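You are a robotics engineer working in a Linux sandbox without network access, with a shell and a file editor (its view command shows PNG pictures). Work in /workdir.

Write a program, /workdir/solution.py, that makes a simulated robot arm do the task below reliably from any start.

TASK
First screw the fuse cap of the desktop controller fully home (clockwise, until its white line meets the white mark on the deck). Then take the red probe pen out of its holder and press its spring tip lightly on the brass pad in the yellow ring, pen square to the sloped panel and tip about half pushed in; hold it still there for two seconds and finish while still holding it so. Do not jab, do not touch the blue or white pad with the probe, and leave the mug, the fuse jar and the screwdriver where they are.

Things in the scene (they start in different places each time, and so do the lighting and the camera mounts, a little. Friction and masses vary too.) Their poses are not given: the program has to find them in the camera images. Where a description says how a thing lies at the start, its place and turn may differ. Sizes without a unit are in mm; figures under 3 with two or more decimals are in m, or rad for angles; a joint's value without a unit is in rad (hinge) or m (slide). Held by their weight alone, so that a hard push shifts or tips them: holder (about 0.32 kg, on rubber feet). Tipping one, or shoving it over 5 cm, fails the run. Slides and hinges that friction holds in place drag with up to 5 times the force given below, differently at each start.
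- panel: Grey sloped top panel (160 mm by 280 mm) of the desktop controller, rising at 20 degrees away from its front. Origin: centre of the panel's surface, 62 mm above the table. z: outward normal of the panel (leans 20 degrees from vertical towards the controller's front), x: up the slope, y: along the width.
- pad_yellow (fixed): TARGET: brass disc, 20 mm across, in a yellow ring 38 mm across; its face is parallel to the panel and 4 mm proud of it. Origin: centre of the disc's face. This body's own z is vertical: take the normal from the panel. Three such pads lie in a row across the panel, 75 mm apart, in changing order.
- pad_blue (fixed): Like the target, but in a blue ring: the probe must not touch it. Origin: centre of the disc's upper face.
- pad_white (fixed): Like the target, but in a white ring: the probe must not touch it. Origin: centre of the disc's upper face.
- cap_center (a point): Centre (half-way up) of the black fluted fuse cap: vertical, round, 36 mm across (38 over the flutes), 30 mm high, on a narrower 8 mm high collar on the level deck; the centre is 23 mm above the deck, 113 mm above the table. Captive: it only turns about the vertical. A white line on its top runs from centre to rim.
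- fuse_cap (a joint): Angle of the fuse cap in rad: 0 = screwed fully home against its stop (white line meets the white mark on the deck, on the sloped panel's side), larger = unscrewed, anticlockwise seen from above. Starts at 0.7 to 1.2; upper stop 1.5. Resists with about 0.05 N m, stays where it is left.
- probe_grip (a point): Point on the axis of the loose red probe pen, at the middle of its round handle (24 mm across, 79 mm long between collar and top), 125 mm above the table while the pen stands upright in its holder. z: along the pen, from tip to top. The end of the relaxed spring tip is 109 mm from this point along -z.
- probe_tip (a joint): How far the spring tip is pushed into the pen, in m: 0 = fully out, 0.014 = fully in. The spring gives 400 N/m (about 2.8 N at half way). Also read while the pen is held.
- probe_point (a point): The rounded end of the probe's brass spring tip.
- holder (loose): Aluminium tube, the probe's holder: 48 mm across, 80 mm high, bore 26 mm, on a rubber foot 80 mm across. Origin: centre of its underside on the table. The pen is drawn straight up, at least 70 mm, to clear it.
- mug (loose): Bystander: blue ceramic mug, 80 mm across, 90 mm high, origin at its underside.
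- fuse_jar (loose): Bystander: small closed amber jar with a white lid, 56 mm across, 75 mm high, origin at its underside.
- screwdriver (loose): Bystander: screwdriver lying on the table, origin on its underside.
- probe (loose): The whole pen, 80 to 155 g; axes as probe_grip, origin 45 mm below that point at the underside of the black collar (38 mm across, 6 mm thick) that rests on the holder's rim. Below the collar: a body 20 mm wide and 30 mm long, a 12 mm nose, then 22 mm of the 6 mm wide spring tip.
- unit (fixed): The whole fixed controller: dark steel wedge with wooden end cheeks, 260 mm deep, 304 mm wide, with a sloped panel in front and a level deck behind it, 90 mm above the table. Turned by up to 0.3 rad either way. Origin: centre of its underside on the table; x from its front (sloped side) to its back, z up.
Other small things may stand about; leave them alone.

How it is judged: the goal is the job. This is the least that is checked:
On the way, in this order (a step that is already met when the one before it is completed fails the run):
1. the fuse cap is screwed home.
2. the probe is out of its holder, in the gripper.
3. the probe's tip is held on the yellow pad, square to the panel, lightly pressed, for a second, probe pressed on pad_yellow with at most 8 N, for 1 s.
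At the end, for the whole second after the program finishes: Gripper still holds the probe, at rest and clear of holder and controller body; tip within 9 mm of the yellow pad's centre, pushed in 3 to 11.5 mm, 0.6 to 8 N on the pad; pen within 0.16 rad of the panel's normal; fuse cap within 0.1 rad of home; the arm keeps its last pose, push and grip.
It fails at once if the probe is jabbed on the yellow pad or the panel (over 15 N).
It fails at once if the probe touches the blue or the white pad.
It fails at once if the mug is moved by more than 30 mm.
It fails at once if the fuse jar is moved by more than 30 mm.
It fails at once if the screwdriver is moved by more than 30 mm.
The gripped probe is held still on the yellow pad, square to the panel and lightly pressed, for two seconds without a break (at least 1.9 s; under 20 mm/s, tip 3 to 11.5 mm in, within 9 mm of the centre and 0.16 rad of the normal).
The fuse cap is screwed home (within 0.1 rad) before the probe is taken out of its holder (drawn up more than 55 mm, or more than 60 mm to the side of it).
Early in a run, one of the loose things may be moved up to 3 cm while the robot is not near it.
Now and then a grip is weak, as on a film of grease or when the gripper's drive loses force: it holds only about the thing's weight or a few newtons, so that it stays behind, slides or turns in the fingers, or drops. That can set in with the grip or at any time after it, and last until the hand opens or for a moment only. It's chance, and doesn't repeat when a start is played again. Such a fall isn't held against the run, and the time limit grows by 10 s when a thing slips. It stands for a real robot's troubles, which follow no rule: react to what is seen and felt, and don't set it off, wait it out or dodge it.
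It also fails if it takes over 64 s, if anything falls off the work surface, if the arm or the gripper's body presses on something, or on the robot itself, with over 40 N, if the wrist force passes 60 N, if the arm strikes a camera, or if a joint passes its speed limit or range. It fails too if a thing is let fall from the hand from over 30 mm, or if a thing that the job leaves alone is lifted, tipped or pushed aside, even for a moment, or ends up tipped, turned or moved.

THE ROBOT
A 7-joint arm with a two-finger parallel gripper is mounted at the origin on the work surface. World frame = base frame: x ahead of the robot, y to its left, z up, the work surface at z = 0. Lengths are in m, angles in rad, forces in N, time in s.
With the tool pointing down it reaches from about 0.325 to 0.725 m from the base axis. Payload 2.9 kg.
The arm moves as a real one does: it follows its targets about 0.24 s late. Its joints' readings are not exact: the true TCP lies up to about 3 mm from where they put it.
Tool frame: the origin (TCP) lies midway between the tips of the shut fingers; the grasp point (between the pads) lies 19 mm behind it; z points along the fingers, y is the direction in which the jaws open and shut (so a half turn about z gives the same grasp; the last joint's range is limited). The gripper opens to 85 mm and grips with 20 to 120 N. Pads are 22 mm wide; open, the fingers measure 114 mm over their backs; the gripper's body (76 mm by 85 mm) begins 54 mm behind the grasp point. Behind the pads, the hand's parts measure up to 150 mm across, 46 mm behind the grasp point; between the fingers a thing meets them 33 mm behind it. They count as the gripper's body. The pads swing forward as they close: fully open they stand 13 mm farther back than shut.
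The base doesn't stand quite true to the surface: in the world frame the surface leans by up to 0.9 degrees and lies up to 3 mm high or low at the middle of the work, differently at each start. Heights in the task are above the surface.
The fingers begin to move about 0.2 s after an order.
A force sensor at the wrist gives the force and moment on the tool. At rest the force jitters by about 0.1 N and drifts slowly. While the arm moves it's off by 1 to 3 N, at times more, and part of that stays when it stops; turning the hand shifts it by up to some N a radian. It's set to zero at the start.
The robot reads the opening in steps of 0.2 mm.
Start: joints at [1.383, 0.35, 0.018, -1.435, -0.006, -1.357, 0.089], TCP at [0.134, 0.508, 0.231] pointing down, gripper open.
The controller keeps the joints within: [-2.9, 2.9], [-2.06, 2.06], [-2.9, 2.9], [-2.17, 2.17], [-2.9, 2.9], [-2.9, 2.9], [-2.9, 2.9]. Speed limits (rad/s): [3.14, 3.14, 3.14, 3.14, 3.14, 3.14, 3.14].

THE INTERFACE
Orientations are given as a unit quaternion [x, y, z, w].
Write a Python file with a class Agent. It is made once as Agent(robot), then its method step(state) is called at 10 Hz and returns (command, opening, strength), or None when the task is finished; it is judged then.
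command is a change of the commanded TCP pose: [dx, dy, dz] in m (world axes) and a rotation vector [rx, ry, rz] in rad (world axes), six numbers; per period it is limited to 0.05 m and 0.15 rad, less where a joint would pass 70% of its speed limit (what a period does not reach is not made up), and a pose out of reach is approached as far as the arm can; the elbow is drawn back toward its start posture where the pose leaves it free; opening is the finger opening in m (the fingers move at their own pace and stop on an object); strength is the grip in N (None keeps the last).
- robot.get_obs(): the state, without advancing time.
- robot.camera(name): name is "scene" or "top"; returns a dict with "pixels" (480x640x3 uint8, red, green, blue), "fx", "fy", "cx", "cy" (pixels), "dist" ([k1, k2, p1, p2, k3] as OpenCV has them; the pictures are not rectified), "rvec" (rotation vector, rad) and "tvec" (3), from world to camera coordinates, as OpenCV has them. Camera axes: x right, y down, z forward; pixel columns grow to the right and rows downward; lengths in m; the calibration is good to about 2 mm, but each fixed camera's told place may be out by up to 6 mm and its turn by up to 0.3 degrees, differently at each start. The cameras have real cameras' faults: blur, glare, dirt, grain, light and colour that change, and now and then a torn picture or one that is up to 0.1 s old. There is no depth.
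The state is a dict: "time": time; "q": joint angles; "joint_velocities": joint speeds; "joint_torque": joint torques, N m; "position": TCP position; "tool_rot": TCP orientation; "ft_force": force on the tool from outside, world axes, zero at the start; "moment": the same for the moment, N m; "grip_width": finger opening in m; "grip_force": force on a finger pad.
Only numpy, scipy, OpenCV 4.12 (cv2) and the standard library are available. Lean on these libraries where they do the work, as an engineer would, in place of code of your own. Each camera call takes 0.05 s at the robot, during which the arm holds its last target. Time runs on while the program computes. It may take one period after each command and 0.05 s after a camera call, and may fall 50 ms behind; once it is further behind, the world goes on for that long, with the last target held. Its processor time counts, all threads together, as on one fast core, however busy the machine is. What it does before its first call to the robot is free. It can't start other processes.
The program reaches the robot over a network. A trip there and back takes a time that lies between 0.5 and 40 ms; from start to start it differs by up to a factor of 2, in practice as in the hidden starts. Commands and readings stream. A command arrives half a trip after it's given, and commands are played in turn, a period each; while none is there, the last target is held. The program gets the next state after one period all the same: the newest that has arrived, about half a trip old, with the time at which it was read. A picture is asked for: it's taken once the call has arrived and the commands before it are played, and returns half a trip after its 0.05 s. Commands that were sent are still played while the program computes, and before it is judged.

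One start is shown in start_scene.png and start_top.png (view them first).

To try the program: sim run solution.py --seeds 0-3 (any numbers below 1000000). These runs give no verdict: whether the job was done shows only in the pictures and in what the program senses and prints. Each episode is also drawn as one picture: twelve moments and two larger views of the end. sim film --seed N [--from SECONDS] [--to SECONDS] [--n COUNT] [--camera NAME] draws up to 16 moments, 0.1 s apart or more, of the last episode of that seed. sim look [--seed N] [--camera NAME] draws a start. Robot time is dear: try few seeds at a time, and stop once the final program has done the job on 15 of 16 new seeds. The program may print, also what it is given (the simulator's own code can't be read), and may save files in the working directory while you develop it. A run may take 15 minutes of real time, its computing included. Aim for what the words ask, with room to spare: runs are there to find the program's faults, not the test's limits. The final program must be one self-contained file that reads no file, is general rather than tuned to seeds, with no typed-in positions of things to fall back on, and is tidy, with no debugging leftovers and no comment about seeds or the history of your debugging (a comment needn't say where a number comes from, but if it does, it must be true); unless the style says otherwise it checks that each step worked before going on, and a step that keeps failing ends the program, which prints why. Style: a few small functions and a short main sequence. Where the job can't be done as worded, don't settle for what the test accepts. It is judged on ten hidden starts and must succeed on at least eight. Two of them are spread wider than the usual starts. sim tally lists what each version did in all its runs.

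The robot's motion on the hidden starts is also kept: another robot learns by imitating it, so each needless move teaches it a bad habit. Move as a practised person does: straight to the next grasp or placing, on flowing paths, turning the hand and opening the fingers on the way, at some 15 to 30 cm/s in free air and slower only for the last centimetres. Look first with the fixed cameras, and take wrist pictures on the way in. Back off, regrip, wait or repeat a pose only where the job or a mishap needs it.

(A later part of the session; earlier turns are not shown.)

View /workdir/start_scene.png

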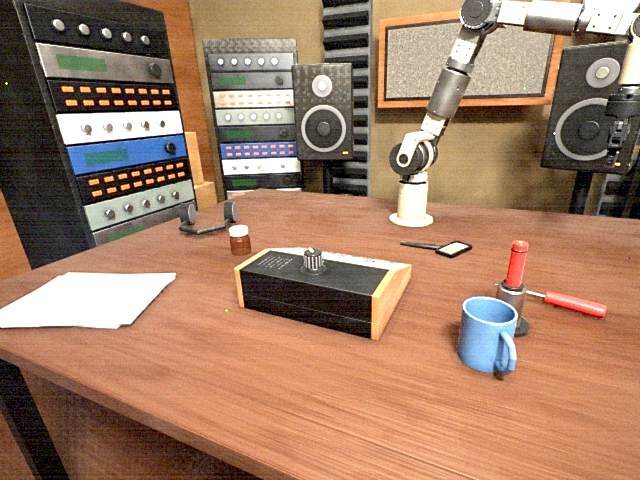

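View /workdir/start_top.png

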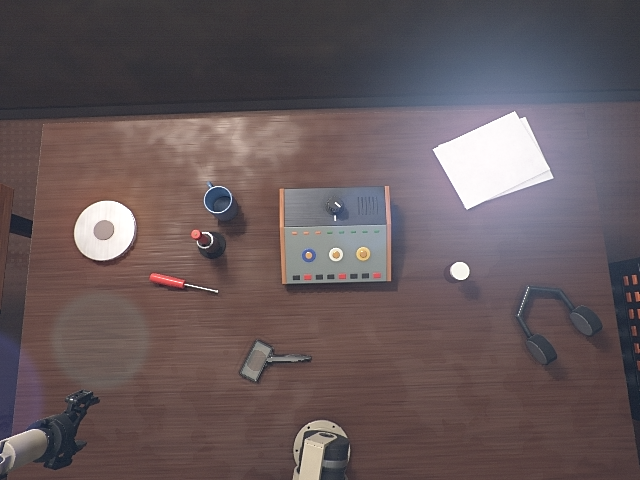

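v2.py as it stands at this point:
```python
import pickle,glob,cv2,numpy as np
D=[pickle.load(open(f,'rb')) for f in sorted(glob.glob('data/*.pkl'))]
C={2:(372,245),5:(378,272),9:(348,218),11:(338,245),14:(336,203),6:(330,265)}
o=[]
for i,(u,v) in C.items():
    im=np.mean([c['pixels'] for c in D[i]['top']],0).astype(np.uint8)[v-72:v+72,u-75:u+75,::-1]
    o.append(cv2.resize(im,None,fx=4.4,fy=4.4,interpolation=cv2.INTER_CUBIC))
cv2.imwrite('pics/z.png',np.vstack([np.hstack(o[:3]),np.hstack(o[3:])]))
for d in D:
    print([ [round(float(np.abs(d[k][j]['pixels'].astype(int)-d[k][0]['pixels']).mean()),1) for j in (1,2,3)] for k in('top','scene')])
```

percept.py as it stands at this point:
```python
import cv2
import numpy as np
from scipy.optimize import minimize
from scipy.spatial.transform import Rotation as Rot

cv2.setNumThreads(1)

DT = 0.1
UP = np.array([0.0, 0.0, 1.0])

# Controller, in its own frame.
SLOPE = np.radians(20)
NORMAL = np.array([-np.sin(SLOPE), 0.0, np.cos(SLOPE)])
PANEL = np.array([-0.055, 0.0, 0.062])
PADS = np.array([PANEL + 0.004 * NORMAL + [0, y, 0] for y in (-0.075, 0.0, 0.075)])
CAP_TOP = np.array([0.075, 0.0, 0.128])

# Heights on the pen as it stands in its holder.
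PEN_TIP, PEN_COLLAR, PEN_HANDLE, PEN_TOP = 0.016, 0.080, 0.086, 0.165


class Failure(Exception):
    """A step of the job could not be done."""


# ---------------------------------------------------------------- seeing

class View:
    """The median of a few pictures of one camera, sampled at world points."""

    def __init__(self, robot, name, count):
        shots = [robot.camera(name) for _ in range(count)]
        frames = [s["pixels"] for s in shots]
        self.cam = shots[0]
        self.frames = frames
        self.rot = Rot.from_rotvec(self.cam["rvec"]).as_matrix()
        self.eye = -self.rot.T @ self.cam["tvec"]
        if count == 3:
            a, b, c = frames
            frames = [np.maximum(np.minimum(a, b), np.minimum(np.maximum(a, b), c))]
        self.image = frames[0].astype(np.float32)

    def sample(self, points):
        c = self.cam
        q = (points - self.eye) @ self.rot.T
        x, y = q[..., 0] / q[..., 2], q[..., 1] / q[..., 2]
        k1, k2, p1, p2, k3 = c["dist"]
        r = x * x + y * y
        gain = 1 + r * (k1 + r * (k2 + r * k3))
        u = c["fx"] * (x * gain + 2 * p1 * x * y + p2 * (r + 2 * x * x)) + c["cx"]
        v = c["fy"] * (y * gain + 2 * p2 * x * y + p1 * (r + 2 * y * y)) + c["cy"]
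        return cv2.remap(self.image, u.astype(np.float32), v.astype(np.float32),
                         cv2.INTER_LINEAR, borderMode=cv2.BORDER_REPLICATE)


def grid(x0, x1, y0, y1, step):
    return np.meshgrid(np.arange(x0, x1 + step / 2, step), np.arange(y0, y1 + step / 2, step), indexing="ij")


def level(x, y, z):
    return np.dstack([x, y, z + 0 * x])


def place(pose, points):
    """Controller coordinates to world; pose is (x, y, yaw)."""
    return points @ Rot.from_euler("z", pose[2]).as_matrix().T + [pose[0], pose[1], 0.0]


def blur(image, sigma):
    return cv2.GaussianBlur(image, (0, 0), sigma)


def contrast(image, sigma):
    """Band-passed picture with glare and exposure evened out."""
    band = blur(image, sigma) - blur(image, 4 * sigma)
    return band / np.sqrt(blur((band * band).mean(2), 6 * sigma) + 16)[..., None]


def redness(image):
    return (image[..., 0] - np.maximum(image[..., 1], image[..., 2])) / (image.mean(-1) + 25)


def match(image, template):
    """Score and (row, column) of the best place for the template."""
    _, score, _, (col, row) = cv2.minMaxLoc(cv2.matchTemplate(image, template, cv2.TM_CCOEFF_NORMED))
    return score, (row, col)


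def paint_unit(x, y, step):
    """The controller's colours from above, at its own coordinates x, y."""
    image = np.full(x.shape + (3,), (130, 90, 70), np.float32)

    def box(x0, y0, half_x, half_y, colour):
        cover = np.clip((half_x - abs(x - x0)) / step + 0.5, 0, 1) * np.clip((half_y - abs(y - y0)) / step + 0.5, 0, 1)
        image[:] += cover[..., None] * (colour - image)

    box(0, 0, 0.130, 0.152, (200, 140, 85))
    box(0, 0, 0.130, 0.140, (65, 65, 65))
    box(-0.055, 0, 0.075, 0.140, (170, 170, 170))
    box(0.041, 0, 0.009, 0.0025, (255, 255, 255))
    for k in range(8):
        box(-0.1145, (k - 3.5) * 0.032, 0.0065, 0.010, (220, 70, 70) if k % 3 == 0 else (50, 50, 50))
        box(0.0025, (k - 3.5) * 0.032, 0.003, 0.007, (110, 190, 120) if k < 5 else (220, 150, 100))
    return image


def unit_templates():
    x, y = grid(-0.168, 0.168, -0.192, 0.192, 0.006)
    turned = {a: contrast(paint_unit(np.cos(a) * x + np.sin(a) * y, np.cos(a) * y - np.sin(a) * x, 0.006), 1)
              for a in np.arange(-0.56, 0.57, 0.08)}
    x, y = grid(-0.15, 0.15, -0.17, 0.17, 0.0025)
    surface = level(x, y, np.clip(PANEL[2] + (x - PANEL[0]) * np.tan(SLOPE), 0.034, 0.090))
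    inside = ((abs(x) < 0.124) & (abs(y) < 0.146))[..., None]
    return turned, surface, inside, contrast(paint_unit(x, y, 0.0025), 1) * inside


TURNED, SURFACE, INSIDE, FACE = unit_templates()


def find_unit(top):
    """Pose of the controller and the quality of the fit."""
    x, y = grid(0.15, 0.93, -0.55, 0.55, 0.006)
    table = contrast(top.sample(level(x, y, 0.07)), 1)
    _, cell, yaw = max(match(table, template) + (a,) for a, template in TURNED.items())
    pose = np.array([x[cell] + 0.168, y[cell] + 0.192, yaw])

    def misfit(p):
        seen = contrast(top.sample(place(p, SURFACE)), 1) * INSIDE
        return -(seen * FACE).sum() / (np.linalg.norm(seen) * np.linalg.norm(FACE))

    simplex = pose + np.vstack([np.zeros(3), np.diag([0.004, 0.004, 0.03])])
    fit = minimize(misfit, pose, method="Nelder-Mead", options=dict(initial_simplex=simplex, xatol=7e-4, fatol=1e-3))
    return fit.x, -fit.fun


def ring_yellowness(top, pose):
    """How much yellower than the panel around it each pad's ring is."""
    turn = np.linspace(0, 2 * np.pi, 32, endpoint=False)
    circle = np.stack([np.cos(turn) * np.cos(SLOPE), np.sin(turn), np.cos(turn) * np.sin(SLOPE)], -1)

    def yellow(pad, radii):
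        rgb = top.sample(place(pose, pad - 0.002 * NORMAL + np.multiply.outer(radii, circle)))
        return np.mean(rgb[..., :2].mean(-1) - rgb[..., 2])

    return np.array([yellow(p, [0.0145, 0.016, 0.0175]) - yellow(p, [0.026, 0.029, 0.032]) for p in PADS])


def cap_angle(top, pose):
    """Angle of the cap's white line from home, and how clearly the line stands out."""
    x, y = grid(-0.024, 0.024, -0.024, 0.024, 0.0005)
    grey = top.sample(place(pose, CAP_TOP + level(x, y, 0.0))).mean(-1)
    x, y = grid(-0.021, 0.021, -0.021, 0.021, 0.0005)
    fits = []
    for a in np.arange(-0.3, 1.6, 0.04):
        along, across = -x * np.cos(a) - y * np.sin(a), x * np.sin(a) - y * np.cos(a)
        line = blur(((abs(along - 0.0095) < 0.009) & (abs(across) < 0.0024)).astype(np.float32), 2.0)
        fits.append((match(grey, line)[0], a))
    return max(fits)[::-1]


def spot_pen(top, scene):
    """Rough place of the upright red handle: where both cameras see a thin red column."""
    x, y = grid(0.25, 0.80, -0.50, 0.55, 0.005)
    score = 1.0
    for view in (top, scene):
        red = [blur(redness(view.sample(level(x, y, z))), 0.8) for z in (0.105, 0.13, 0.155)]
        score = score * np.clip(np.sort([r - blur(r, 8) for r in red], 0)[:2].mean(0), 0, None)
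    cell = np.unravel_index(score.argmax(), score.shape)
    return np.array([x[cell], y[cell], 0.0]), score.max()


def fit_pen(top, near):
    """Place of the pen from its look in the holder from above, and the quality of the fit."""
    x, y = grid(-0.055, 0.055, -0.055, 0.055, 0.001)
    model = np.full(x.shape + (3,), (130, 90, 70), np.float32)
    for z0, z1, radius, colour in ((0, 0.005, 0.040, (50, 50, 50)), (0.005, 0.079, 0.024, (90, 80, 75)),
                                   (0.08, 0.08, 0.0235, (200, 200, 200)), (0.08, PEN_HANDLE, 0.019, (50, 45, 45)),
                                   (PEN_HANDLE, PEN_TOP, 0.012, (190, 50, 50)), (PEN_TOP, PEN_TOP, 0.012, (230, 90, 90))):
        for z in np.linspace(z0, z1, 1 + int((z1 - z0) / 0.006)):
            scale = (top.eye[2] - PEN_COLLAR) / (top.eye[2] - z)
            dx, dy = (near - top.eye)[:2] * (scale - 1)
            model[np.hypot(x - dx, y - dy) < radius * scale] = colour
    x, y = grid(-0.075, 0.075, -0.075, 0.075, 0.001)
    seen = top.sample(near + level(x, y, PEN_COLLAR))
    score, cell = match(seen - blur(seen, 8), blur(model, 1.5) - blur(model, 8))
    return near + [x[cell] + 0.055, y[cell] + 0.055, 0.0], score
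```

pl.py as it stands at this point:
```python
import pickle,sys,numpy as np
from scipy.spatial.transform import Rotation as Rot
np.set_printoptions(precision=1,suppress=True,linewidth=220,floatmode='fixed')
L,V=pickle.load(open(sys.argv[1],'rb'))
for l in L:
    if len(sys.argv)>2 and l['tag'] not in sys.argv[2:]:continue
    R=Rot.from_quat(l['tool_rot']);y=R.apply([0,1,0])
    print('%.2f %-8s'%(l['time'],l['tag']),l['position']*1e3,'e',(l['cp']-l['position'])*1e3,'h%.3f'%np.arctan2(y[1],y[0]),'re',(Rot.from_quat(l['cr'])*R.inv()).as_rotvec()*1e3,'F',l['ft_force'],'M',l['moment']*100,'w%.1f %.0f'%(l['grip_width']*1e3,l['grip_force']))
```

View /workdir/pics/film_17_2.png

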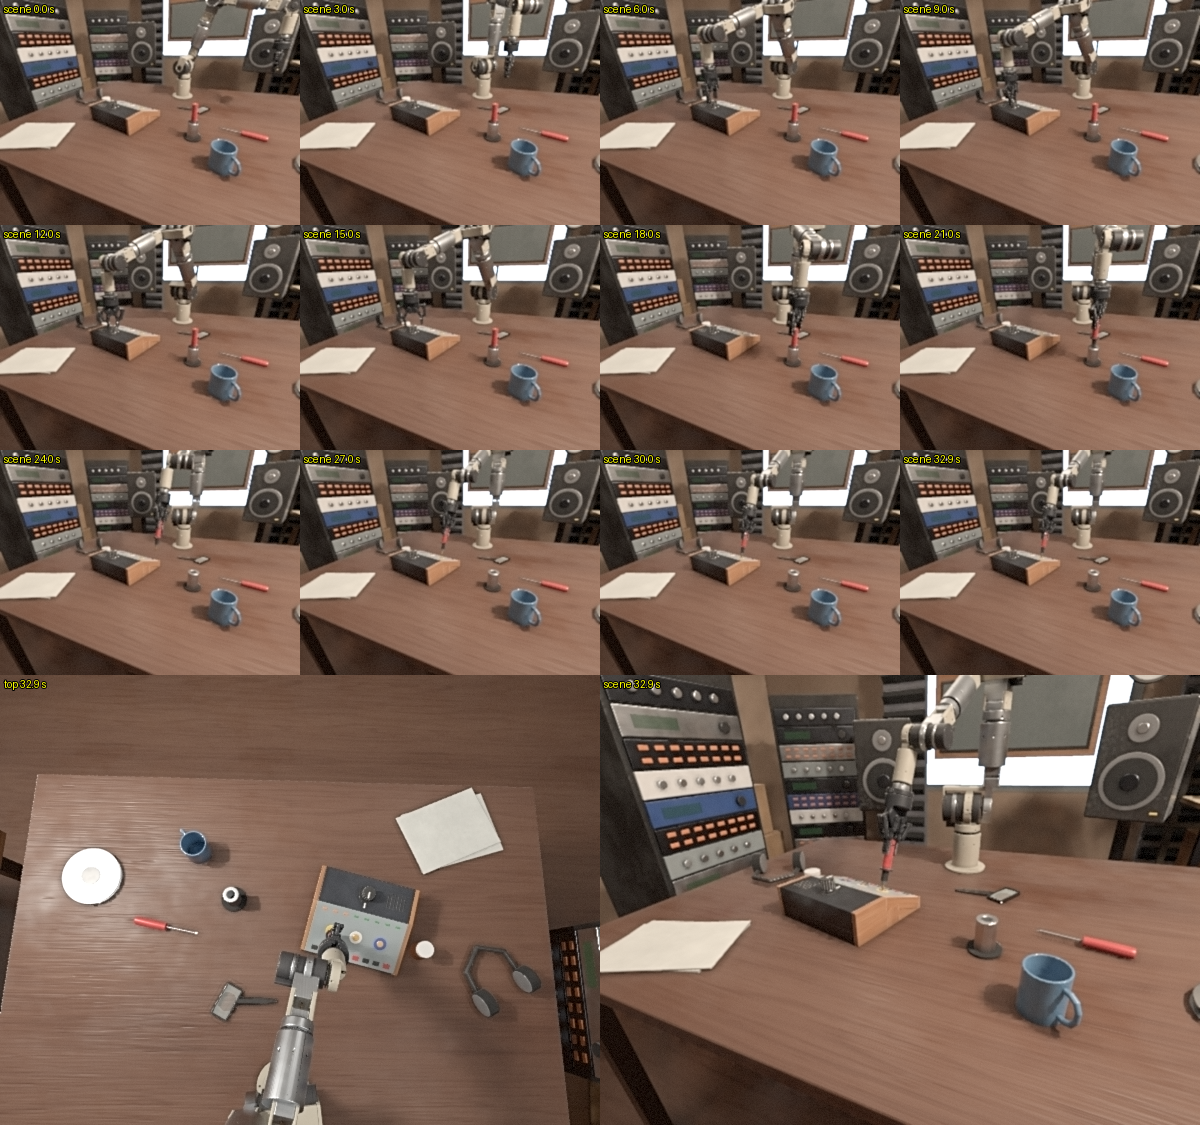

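```bash
cd /workdir; cat > v4.py <<'E'
from percept import *
import pickle,sys
L,V=pickle.load(open(sys.argv[1],'rb'))
class Rb:
    def __init__(s,c):s.c=c
    def camera(s,n):return s.c
o=[];o2=[]
for k,(t,sc,st) in V.items():
  for cam,oo in((sc,o),(t,o2)):
    v=View(Rb(cam),'',1);R=Rot.from_quat(st['tool_rot']);z=R.apply(UP);p=st['position']
    side=np.cross(z,p-v.eye);side/=np.linalg.norm(side)
    if cam is t:
        a,b=grid(.15,-.15,.08,-.08,-.0005);im=v.sample(p+level(a,b,-.03))[...,::-1].astype(np.uint8).copy()
    else:
        a,b=grid(-.1,.17,-.08,.08,.0005);im=v.sample(p+a[...,None]*z+b[...,None]*side)[...,::-1].astype(np.uint8).copy()
        for d in(0,.039,.109):cv2.circle(im,(160,int((d+.1)/.0005)),2,(0,255,0))
    cv2.putText(im,k,(5,20),0,.7,(255,255,255));oo.append(im)
cv2.imwrite('pics/z.png',np.vstack([np.hstack(o),np.hstack(o2)]))
E
python3 v4.py log_494.pkl
```

View /workdir/pics/z.png

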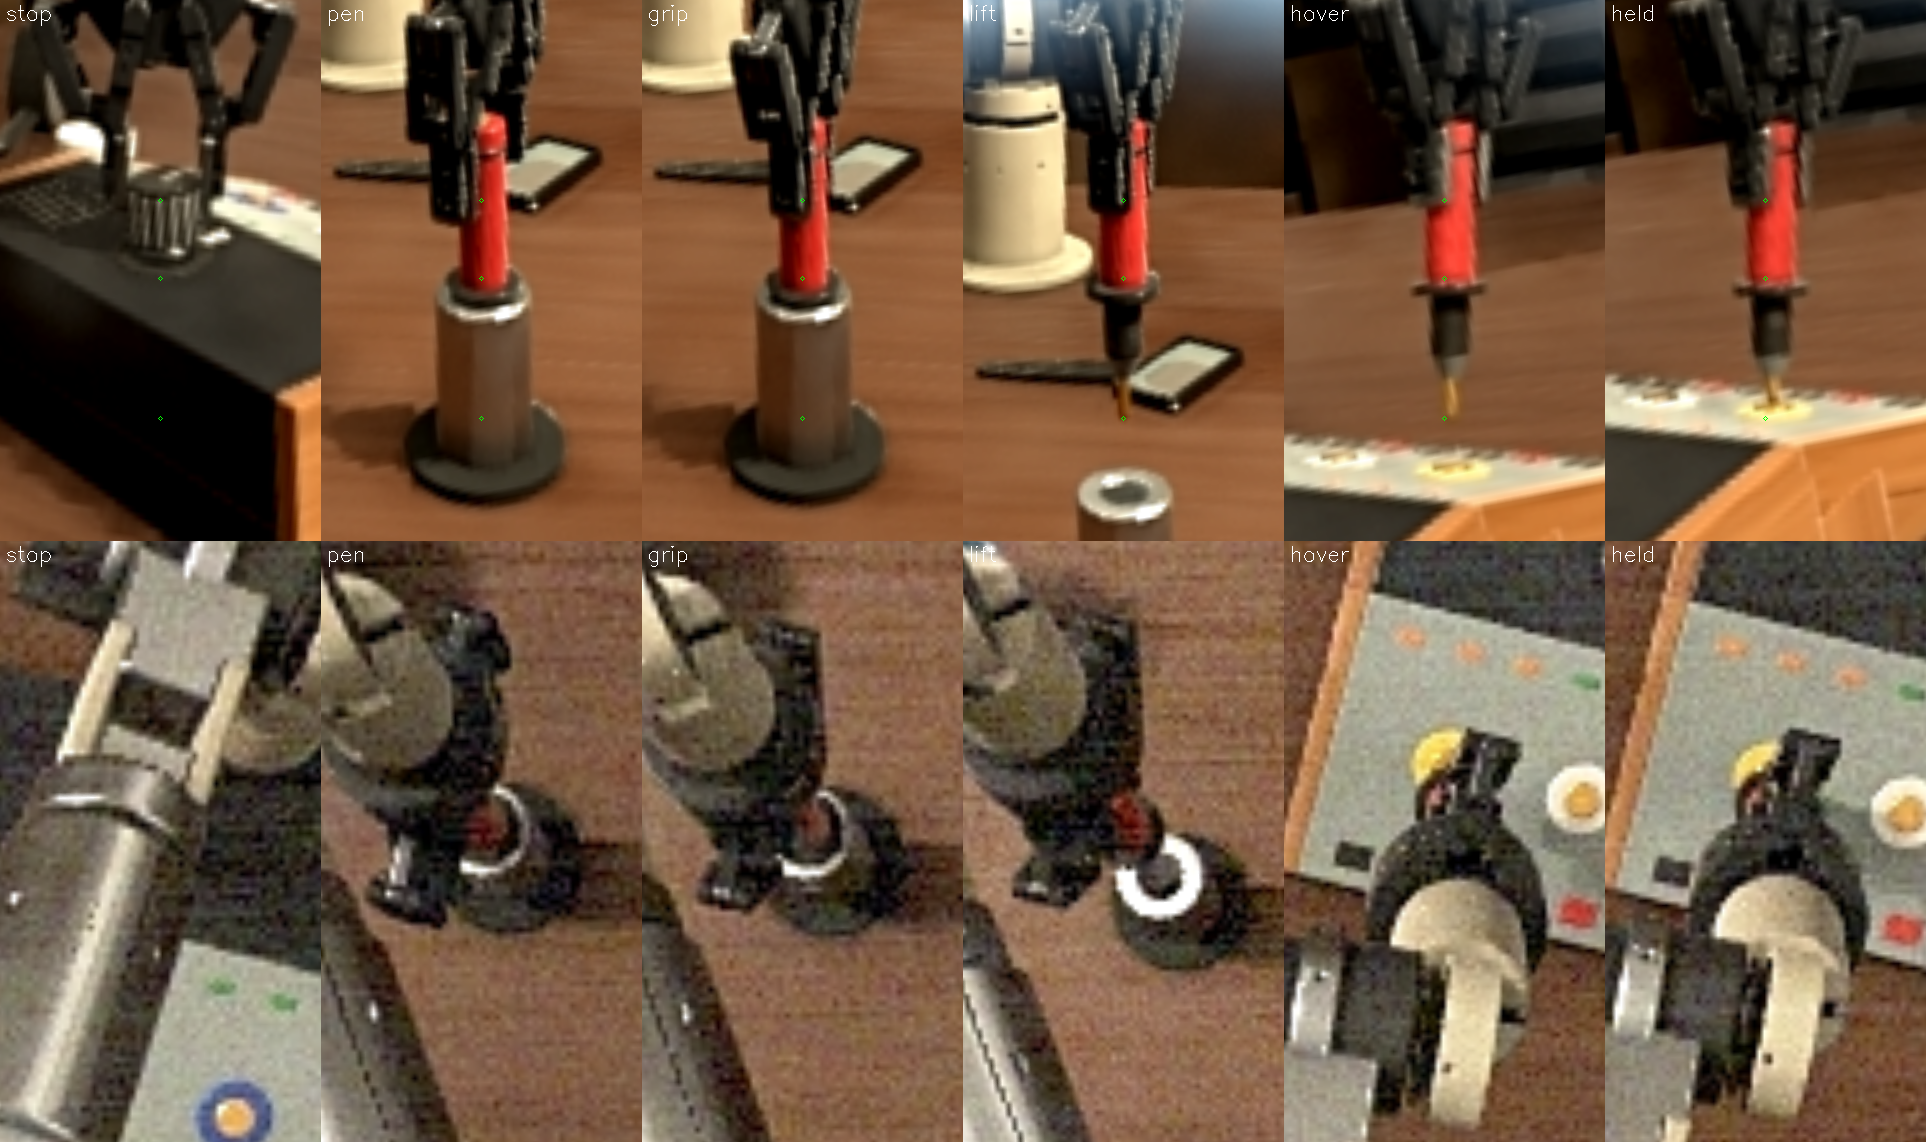

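```bash
cd /workdir; python3 - <<'E'
s=open('percept.py').read()
s=s.replace('''import cv2
import numpy as np''','''"""Screw the fuse cap home, then hold the probe pen lightly on the yellow pad.

The top camera finds the controller and the pen. Turning the cap shows where its axis really is,
which corrects the camera for the rest of the job. The scene camera watches the pen in the fingers,
and the wrist force sensor feels the cap's stop and the probe's spring.
"""
import cv2
import numpy as np''',1)
s=s.replace("        self.frames = frames\n","")
a=s.index("def ring_yellowness");b=s.index("def cap_angle")
s=s[:a]+'''def find_yellow_pad(tops, pose):
    """World place of the pad whose ring is yellow, judged over several views."""
    turn = np.linspace(0, 2 * np.pi, 32, endpoint=False)
    circle = np.stack([np.cos(turn) * np.cos(SLOPE), np.sin(turn), np.cos(turn) * np.sin(SLOPE)], -1)

    def colour(pad, radii):
        points = place(pose, pad - 0.002 * NORMAL + np.multiply.outer(radii, circle))
        return np.mean([top.sample(points).mean((0, 1)) for top in tops], 0)

    red, green, blue = np.transpose([colour(p, [0.0145, 0.016, 0.0175]) - colour(p, [0.026, 0.029]) for p in PADS])
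    yellowness = (red + green) / 2 - blue
    # Of the two rings that are not blue, the yellow one also reflects less blue light than the white one.
    pad = max(np.argsort(yellowness)[1:], key=lambda k: yellowness[k] - blue[k])
    return place(pose, PADS[pad])


'''+s[b:]
s+='''

def see_held_pen(scene, handle_end, hand):
    """How the pen lies compared with where it is expected.

    Returns the shift of the handle's lower end along the tool's x and z, the pen's turn about
    the tool's y, and the quality of the fit.
    """
    across, _, along = hand.as_matrix().T
    side = np.cross(along, handle_end - scene.eye)
    side *= np.sign(side @ across) / np.linalg.norm(side)
    a, b = grid(-0.065, 0.085, -0.065, 0.065, 0.001)
    seen = redness(scene.sample(handle_end + a[..., None] * along + b[..., None] * side))
    x, y = grid(-0.030, 0.030, -0.026, 0.026, 0.001)
    fits = []
    for turn in np.arange(-0.45, 0.46, 0.03):
        down, out = x * np.cos(turn) + y * np.sin(turn), abs(y * np.cos(turn) - x * np.sin(turn))
        handle, body = (down < 0) & (out < 0.012), (down >= 0) & (out < np.where(down < 0.006, 0.019, 0.010))
        fits.append(match(seen, blur((handle - 0.3 * body).astype(np.float32), 1.5)) + (turn,))
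    score, cell, turn = max(fits)
    return np.array([(b[cell] + 0.026) / (side @ across), a[cell] + 0.030, turn / (side @ across)]), score
'''
open('percept2.py','w').write(s)
E
cat > act.py <<'E'


# ---------------------------------------------------------------- moving

def hand_down(heading):
    """Tool pointing down, with the jaws opening along the given heading."""
    return Rot.from_euler("z", heading + np.pi / 2) * Rot.from_euler("x", np.pi)


def plan(corners, speed=0.28, accel=0.6, rounding=0.06):
    """Positions, one per period, along a polyline with rounded corners; and the way gone at each."""
    points, u = [corners[0]], np.linspace(0, 1, 20)[:, None]
    for before, corner, after in zip(corners, corners[1:], corners[2:]):
        into, out = (leg * min(0.5, rounding / (np.linalg.norm(leg) + 1e-9)) for leg in (before - corner, after - corner))
        points.extend(corner + (1 - u) ** 2 * into + u ** 2 * out)
    points = np.array(points + [corners[-1]])
    run = np.r_[0, np.cumsum(np.linalg.norm(np.diff(points, axis=0), axis=1) + 1e-9)]
    s = (np.arange(200) + 0.5) * run[-1] / 200
    pace = np.minimum(speed, np.sqrt(np.minimum(2 * accel * s, accel * (run[-1] - s))))
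    clock = np.r_[0, np.cumsum(run[-1] / 200 / pace)]
    ticks = np.linspace(0, clock[-1], int(clock[-1] / DT) + 2)[1:]
    gone = np.interp(ticks, clock, np.linspace(0, run[-1], 201))
    return np.stack([np.interp(gone, run, p) for p in points.T], 1), gone


class Arm:
    """The newest readings and the commanded pose. Its generators yield once per period."""

    def __init__(self, robot, state):
        self.robot = robot
        self.read(state)
        self.target, self.target_rot = self.position.copy(), self.rot
        self.opening, self.strength = 0.085, 20.0

    def read(self, state):
        self.position, self.rot = np.array(state["position"]), Rot.from_quat(state["tool_rot"])
        self.force, self.moment = np.array(state["ft_force"]), np.array(state["moment"])
        self.width, self.squeeze = state["grip_width"], state["grip_force"]

    def look(self, camera, count=1):
        return View(self.robot, camera, count)

    def move(self, corners, rot, stop=lambda: False, straight=0.0):
        """Follow a path, turning the hand after its first `straight` metres. False if `stop` cut it short."""
        positions, gone = plan([self.target] + corners)
        start, turn = self.target_rot, (rot * self.target_rot.inv()).as_rotvec()
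        shares = np.clip((gone - straight) / (0.85 * (gone[-1] - straight)), 0, 1)
        for position, share in zip(positions, shares):
            self.target = position
            self.target_rot = Rot.from_rotvec(turn * share * share * (3 - 2 * share)) * start
            yield
            if stop():
                return False
        return True

    def arrive(self, creep=0.002):
        """Let the arm catch up with its target, until it moves less than `creep` in a period."""
        for _ in range(15):
            before = self.position
            yield
            if np.linalg.norm(self.position - before) < creep:
                return

    def release(self):
        self.opening = OPEN
        for _ in range(8):
            yield
            if self.width > 0.045:
                return

    def give_way(self, rest_force):
        """Drift sideways with whatever pushes the hand; returns the push."""
        push = (self.force - rest_force) * [1, 1, 0]
        size = np.linalg.norm(push)
        if size > 1.5:
            self.target = self.target + push / size * min(8e-5 * (size - 1.5), 0.0015)
        return size


# ---------------------------------------------------------------- the fuse cap

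def grip_cap(arm, rest_force):
    """Close gently, letting the fixed cap centre the hand."""
    arm.strength, arm.opening = 20.0, min(arm.opening, arm.width)
    for _ in range(40):
        if arm.give_way(rest_force) < 10:
            arm.opening = max(arm.opening - 0.004, 0.02)
        yield
        if arm.width < 0.028:
            raise Failure("the fingers closed without finding the fuse cap")
        if arm.width < 0.040 and (arm.squeeze > 12 or arm.opening < 0.021):
            break
    arm.strength, arm.opening = 50.0, 0.0


def turn_cap(arm, angle, rest_force, rest_moment, poses):
    """Turn clockwise until the stop is felt, noting the hand's poses. False if the stop never comes."""
    start, turned = arm.target_rot, 0.0
    while turned < angle + 0.45:
        turned += np.clip(0.5 * (angle - 0.05 - turned), 0.03, min(0.10, 0.03 + turned))
        arm.target_rot = Rot.from_euler("z", -turned) * start
        arm.give_way(rest_force)
        yield
        if arm.width < 0.040:
            poses.append((arm.position, arm.rot))
        if arm.moment[2] - rest_moment[2] > STOP_TORQUE:
            lead = (arm.rot * arm.target_rot.inv()).as_rotvec()[2]
            arm.target_rot = Rot.from_euler("z", lead) * arm.target_rot
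            return True
    return False


def cap_axis_offset(poses, cap):
    """True place of the cap less its seen place: its axis lies midway between the jaws in every pose."""
    jaws = np.array([rot.apply([0, 1, 0])[:2] for _, rot in poses])
    gaps = np.array([jaw @ (position - cap)[:2] for jaw, (position, _) in zip(jaws, poses)])
    return np.r_[np.linalg.solve(jaws.T @ jaws + 0.1 * np.eye(2), jaws.T @ gaps), 0.0]


def screw_cap(arm, unit, angle):
    """Screw the cap home and let go of it. Returns the correction to the top camera's positions."""
    cap = place(unit, CAP_TOP - 0.025 * UP)
    arm.opening = OPEN
    yield from arm.move([cap + 0.10 * UP, cap], hand_down(unit[2] + 0.35))
    yield from arm.arrive(0.004)
    rest_force, rest_moment, poses = arm.force, arm.moment, []
    for _ in range(TRIES):
        yield from grip_cap(arm, rest_force)
        home = yield from turn_cap(arm, angle, rest_force, rest_moment, poses)
        yield from arm.release()
        if home:
            return cap_axis_offset(poses, cap)
        print("the cap slipped in the fingers: gripping again")
        yield from arm.swivel(hand_down(unit[2] + 0.35))
    raise Failure("the fuse cap's stop was never felt")
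E
echo
```

```bash
cd /workdir; python3 - <<'E'
s=open('percept2.py').read()+open('act.py').read()
s=s.replace('''PEN_TIP, PEN_COLLAR, PEN_HANDLE, PEN_TOP = 0.016, 0.080, 0.086, 0.165
''','''PEN_TIP, PEN_COLLAR, PEN_HANDLE, PEN_TOP = 0.016, 0.080, 0.086, 0.165

TRIES = 3
OPEN = 0.068            # finger opening on the way to the cap and the pen
STOP_TORQUE = 0.5       # N m, twice the most that the cap's friction gives
SPRING = 400.0          # N/m
PRESS = 2.8             # N, tip half way in
HOVER = 0.040           # gap from tip to pad at which the pen is checked before pressing
''')
s=s.replace('''def plan(corners, speed=0.28, accel=0.6, rounding=0.06):''','''def plan(corners, least_time, speed=0.28, accel=0.6, rounding=0.06):''')
s=s.replace("int(clock[-1] / DT) + 2","int(max(clock[-1], least_time) / DT) + 2")
a=s.index("        positions, gone = plan(");b=s.index("        for position, share in")
s=s[:a]+'''        start, turn = self.target_rot, (rot * self.target_rot.inv()).as_rotvec()
        positions, gone = plan([self.target] + corners, least_time=1.2 * np.linalg.norm(turn))
        turning = np.cumsum(gone >= straight)
        shares = np.minimum(turning / (0.9 * turning[-1]), 1)
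'''+s[b:]
s=s.replace("arm.swivel(hand_down(unit[2] + 0.35))","arm.move([arm.target], hand)")
s=s.replace('''    cap = place(unit, CAP_TOP - 0.025 * UP)
''','''    cap, hand = place(unit, CAP_TOP - 0.025 * UP), hand_down(unit[2] + 0.35)
''').replace("cap], hand_down(unit[2] + 0.35))","cap], hand)")
s+='''

# ---------------------------------------------------------------- the probe pen

class Grip:
    """Where the pen is in the hand: the lower end of its handle and its turn, in the tool frame."""

    def __init__(self, arm, pen):
        self.taken = arm.rot.inv().apply(pen + PEN_HANDLE * UP - arm.position) * [1, 0, 1]
        self.handle_end, self.turn = self.taken, 0.0
        self.first_sight, _ = self.sight(arm)

    def sight(self, arm):
        return see_held_pen(arm.look("scene"), arm.position + arm.rot.apply(self.taken), arm.rot)

    def update(self, arm):
        """Follow any slip that the scene camera shows. True if the pen has turned since the last look."""
        sight, score = self.sight(arm)
        _, slide, turn = sight - self.first_sight
        turned = score > 0.5 and abs(turn - self.turn) > 0.08
        if turned:
            self.turn = turn
        if score > 0.5:
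            pivot = np.array([self.taken[0], 0, -0.019])
            length = self.taken[2] - pivot[2] + (slide if abs(slide) > 0.005 else 0)
            self.handle_end = pivot + length * self.axis()
        return turned

    def axis(self):
        return np.array([np.sin(self.turn), 0, np.cos(self.turn)])

    def tip(self):
        return self.handle_end + (PEN_HANDLE - PEN_TIP) * self.axis()

    def pose_for(self, point, square):
        """Hand pose that puts the tip at the point with the pen along the z axis of `square`."""
        rot = square * Rot.from_euler("y", -self.turn)
        return point - rot.apply(self.tip()), rot


def reach_pen(arm, unit, offset):
    """Find the pen and bring the open fingers around its handle. Returns its place."""
    for _ in range(TRIES):
        top, scene = arm.look("top", 3), arm.look("scene")
        pen, score = fit_pen(top, spot_pen(top, scene))
        if score < 0.4:
            continue
        pen, back, rest = pen + offset, arm.target + 0.09 * UP, arm.force
        if (yield from arm.move([back, pen + 0.225 * UP, pen + 0.120 * UP], hand_down(unit[2]),
                                stop=lambda: np.linalg.norm(arm.force - rest) > 10)):
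            yield from arm.arrive(0.005)
            return pen
        print("the hand met something on the way to the pen: looking again")
        arm.target = arm.position + 0.005 * UP
        yield from arm.move([arm.target + 0.08 * UP, back * [1, 1, 0] + 0.22 * UP], arm.target_rot)
    raise Failure("the pen was not found or could not be reached")


def close_on_pen(arm):
    arm.opening, arm.strength = 0.0, 60.0
    for _ in range(12):
        width = arm.width
        yield
        if arm.width < 0.030 and width - arm.width < 0.001:
            break
    return 0.018 < arm.width < 0.028


def carry_pen(arm, pen, pad, square):
    """Grip the pen, draw it out and bring it above the pad. Returns the grip."""
    grasp, hand = arm.target, arm.target_rot
    for _ in range(TRIES):
        if (yield from close_on_pen(arm)):
            grip = Grip(arm, pen)
            hover, rot = grip.pose_for(pad - square.apply(HOVER * UP), square)
            corners = [grasp + 0.15 * UP, hover - square.apply(0.04 * UP), hover]
            if (yield from arm.move(corners, rot, stop=lambda: arm.width < 0.018, straight=0.11)):
                return grip
            if np.linalg.norm((arm.position - grasp)[:2]) > 0.005:
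                raise Failure("the pen fell out of the hand")
        print("the pen stayed behind: gripping again")
        arm.target = arm.target - 0.5 * (arm.target - arm.position)
        yield from arm.release()
        yield from arm.move([grasp + 0.06 * UP, grasp], hand)
        yield from arm.arrive(0.005)
    raise Failure("the pen could not be drawn from its holder")


def press(arm, grip, pad, square):
    """Ease the tip onto the pad and keep the spring half in until it has been still for 2.5 s."""
    inward = square.apply(UP)
    rest = zero = arm.force @ inward
    lead, still = 0.0, 0
    for _ in range(120):
        miss = pad - arm.position - arm.rot.apply(grip.tip())
        gap = miss @ inward
        if gap > 0.012:
            zero = np.clip(zero + 0.4 * (arm.force @ inward - zero), rest - 1, rest + 1)
        push = zero - arm.force @ inward
        if arm.width < 0.018:
            raise Failure("the pen fell out of the hand")
        if gap < -0.07:
            break
        # `lead` is the travel that has been ordered and that the lagging arm has yet to make.
        to_go = (PRESS - push) / SPRING + (max(gap - 0.012, 0) if push < 1.5 else 0) - lead
        settled = abs(PRESS - push) < (0.7 if still else 0.3) and abs(lead) < 0.0005
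        step = 0.0 if settled else np.clip(0.45 * to_go, -0.003, 0.007)
        lead = 0.7 * lead + step
        arm.target = arm.target + step * inward
        if gap > 0.004 and push < 0.7:
            arm.target = arm.target + 0.12 * (miss - gap * inward)
        still = still + 1 if settled else 0
        if still >= 25:
            return
        yield
    raise Failure("the tip did not come to rest on the pad")


def probe_pad(arm, grip, pad, square):
    """Press on the pad, starting afresh if the pen turns in the fingers."""
    yield from arm.arrive()
    turned = grip.update(arm)
    for _ in range(TRIES):
        if turned:
            print("the pen turned in the fingers: lining it up again")
            hover, rot = grip.pose_for(pad - square.apply(HOVER * UP), square)
            yield from arm.move([arm.target - square.apply(0.02 * UP), hover], rot, straight=0.015)
            yield from arm.arrive()
        yield from press(arm, grip, pad, square)
        turned = grip.update(arm)
        if not turned:
            return
    raise Failure("the pen keeps turning in the fingers")


# ---------------------------------------------------------------- the job

def job(arm):
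    for _ in range(TRIES):
        first = arm.look("top", 3)
        unit, score = find_unit(first)
        if score > 0.35:
            break
    else:
        raise Failure("the controller was not found")
    angle = np.clip(cap_angle(first, unit)[0], 0.7, 1.2)

    for _ in range(TRIES):
        offset = yield from screw_cap(arm, unit, angle)
        pen = yield from reach_pen(arm, unit, offset)
        second = arm.look("top")
        angle, clarity = cap_angle(second, unit)
        if angle < 0.25 or clarity < 0.6:
            break
        print("the cap's line is short of its mark: turning it again")
        yield from arm.move([arm.target + 0.10 * UP], arm.target_rot)
    else:
        raise Failure("the fuse cap does not go home")

    pad = find_yellow_pad([first, second], unit) + offset
    square = Rot.from_euler("yz", [-SLOPE, unit[2]]) * hand_down(0.0)
    grip = yield from carry_pen(arm, pen, pad, square)
    yield from probe_pad(arm, grip, pad, square)


class Agent:
    def __init__(self, robot):
        self.robot, self.arm, self.steps = robot, None, None

    def step(self, state):
        if self.arm is None:
            self.arm = Arm(self.robot, state)
            self.steps = job(self.arm)
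        arm = self.arm
        arm.read(state)
        position, rot = arm.target, arm.target_rot
        try:
            next(self.steps)
        except StopIteration:
            return None
        except Failure as why:
            print("stopped:", why)
            return None
        return np.r_[arm.target - position, (arm.target_rot * rot.inv()).as_rotvec()], arm.opening, arm.strength
'''
s=s.replace("    return np.array([x[cell], y[cell], 0.0]), score.max()","    return np.array([x[cell], y[cell], 0.0])")
open('solution.py','w').write(s)
E
cat > hook.py <<'E'

import pickle,time as _t,os
np.set_printoptions(precision=4,suppress=True,linewidth=200)
_A=Agent;_S={'t':0,'calls':[]}
def _wrap(n,show=True):
    f=globals()[n]
    def g(*a,**k):
        t=_t.process_time();r=f(*a,**k);print('%.1f'%_S['t'],n,r,'cpu %.2f'%(_t.process_time()-t));_S['calls'].append((n,_S['t'],r,[x for x in a if not isinstance(x,(View,list))]));return r
    globals()[n]=g
for _n in('find_unit','cap_angle','fit_pen','see_held_pen','cap_axis_offset'):_wrap(_n)
class _R:
    def __init__(s,r):s.r=r;s.shots=[]
    def camera(s,n):
        c=s.r.camera(n);s.shots.append((n,_S['t'],c,_S['st']));return c
class Agent(_A):
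    def __init__(s,r): super().__init__(_R(r));s.log=[]
    def step(s,st):
        _S['t']=st['time'];_S['st']=st
        r=super().step(st);g=s.steps;tag=[]
        while g is not None and g.gi_frame: tag.append(g.gi_code.co_name);g=g.gi_yieldfrom
        s.log.append(dict(st,cp=s.arm.target,cr=s.arm.target_rot.as_quat(),tag='/'.join(x[:7] for x in tag[1:]),op=s.arm.opening))
        if r is None:
            for _ in range(3): s.robot.camera('scene')
            s.robot.camera('top')
            fn='logs/%d_%d.pkl'%(_t.time()%1e5,_S['calls'][0][2][0][0]*1000);os.makedirs('logs',exist_ok=True)
            pickle.dump((s.log,(s.robot.shots,_S['calls'])),open(fn,'wb'));print(fn,'qmax',np.abs([l['q'] for l in s.log]).max(0).round(2))
        return r
E
sed -i "s/and l\['tag'\] not in sys.argv\[2:\]/and not any(a in l['tag'] for a in sys.argv[2:])/" pl.py
cat solution.py hook.py > dev.py; sim run dev.py --seeds 0,1,3,4 || sim run dev.py --seeds 3-6
```

```text
seed 0: ran (20.49 s)
  peaks (forces smoothed over 0.04 s; joint_speed as a share of its limit): {'wrist_N': 19.47, 'joint_speed': 0.3}
  printed:
    0.0 find_unit (array([ 0.5212, -0.0412, -0.2947]), np.float64(0.7194097638130188)) cpu 0.27
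    0.0 cap_angle (np.float64(1.0599999999999994), 0.8972861170768738) cpu 0.04
    7.1 cap_axis_offset [-0.0049  0.0011  0.    ] cpu 0.00
    7.1 fit_pen (array([0.53 , 0.191, 0.   ]), 0.7897771596908569) cpu 0.03
    9.7 cap_angle (np.float64(-0.02000000000000013), 0.9040200710296631) cpu 0.04
    10.4 see_held_pen (array([-0.0032, -0.007 ,  0.128 ]), 0.890932023525238) cpu 0.03
    12.6 see_held_pen (array([-0.0057, -0.011 ,  0.0342]), 0.940252959728241) cpu 0.03
    the pen turned in the fingers: lining it up again
    18.9 see_held_pen (array([-0.0045, -0.011 ,  0.1023]), 0.9396182894706726) cpu 0.04
    logs/15869_521.pkl qmax [1.38 0.63 0.27 2.08 0.28 1.37 1.72]
seed 1: ran (20.18 s)
  peaks (forces smoothed over 0.04 s; joint_speed as a share of its limit): {'wrist_N': 15.23, 'joint_speed': 0.33}
  printed:
    0.0 find_unit (array([0.5699, 0.033 , 0.2683]), np.float64(0.6827847361564636)) cpu 0.17
    0.0 cap_angle (np.float64(0.8199999999999994), 0.8341532349586487) cpu 0.04
    6.9 cap_axis_offset [ 0.0046 -0.006   0.    ] cpu 0.00
    6.9 fit_pen (array([0.436, 0.349, 0.   ]), 0.6453249454498291) cpu 0.02
    9.8 cap_angle (np.float64(-0.02000000000000013), 0.8932554125785828) cpu 0.04
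    10.5 see_held_pen (array([-0.0044,  0.008 , -0.    ]), 0.8929256796836853) cpu 0.04
    13.5 see_held_pen (array([-0.003,  0.003, -0.   ]), 0.9581613540649414) cpu 0.04
    18.6 see_held_pen (array([-0.004,  0.004, -0.   ]), 0.9644591212272644) cpu 0.02
    logs/15870_569.pkl qmax [1.39 0.74 0.25 1.95 0.16 1.4  2.03]
seed 3: ran (25.11 s, 0.07 s of it while the program computed)
  peaks (forces smoothed over 0.04 s; joint_speed as a share of its limit): {'wrist_N': 13.54, 'joint_speed': 0.32}
  printed:
    0.0 find_unit (array([ 0.5204, -0.1455,  0.0477]), np.float64(0.7882809042930603)) cpu 0.20
    0.0 cap_angle (np.float64(1.0199999999999994), 0.889743983745575) cpu 0.05
    7.5 cap_axis_offset [-0.0016  0.0052  0.    ] cpu 0.00
    7.5 fit_pen (array([0.617, 0.196, 0.   ]), 0.7392454743385315) cpu 0.02
    10.4 cap_angle (np.float64(-0.06000000000000011), 0.8894183039665222) cpu 0.04
    11.2 see_held_pen (array([0.   , 0.009, 0.09 ]), 0.9143082499504089) cpu 0.03
    the pen stayed behind: gripping again
    14.4 see_held_pen (array([0.   , 0.009, 0.09 ]), 0.912362813949585) cpu 0.04
    17.8 see_held_pen (array([0.    , 0.003 , 0.0334]), 0.8709738850593567) cpu 0.03
    23.5 see_held_pen (array([0.    , 0.003 , 0.0669]), 0.8948444724082947) cpu 0.04
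    logs/15902_520.pkl qmax [1.38 0.69 0.31 1.91 0.3  1.51 2.32]
seed 4: ran (36.25 s, 0.07 s of it while the program computed)
  peaks (forces smoothed over 0.04 s; joint_speed as a share of its limit): {'wrist_N': 18.97, 'joint_speed': 0.33}
  printed:
    0.0 find_unit (array([ 0.5657, -0.0416, -0.2573]), np.float64(0.6949579119682312)) cpu 0.19
    0.0 cap_angle (np.float64(1.1399999999999992), 0.8857760429382324) cpu 0.04
    7.6 cap_axis_offset [0.0043 0.0036 0.    ] cpu 0.00
    7.6 fit_pen (array([0.477, 0.212, 0.   ]), 0.8547348380088806) cpu 0.02
    10.4 cap_angle (np.float64(-0.02000000000000013), 0.8743717670440674) cpu 0.04
    11.2 see_held_pen (array([-0.0074, -0.005 , -0.1265]), 0.8607663512229919) cpu 0.03
    13.6 see_held_pen (array([-0.006, -0.008, -0.   ]), 0.9264531135559082) cpu 0.02
    the pen turned in the fingers: lining it up again
    20.9 see_held_pen (array([-0.0096, -0.007 , -0.144 ]), 0.9045471549034119) cpu 0.03
    the pen turned in the fingers: lining it up again
    27.6 see_held_pen (array([-0.0048, -0.008 ,  0.036 ]), 0.9175641536712646) cpu 0.04
    the pen turned in the fingers: lining it up again
    34.7 see_held_pen (array([-0.0072, -0.006 , -0.0359]), 0.9047819972038269) cpu 0.04
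    logs/15899_565.pkl qmax [1.39 0.73 0.23 2.   0.39 1.4  1.72]
seed 0 drawn, picture: /workdir/pics/film_21_0.png
seed 1 drawn, picture: /workdir/pics/film_21_1.png
seed 3 drawn, picture: /workdir/pics/film_21_3.png
seed 4 drawn, picture: /workdir/pics/film_21_4.png
4 run
```

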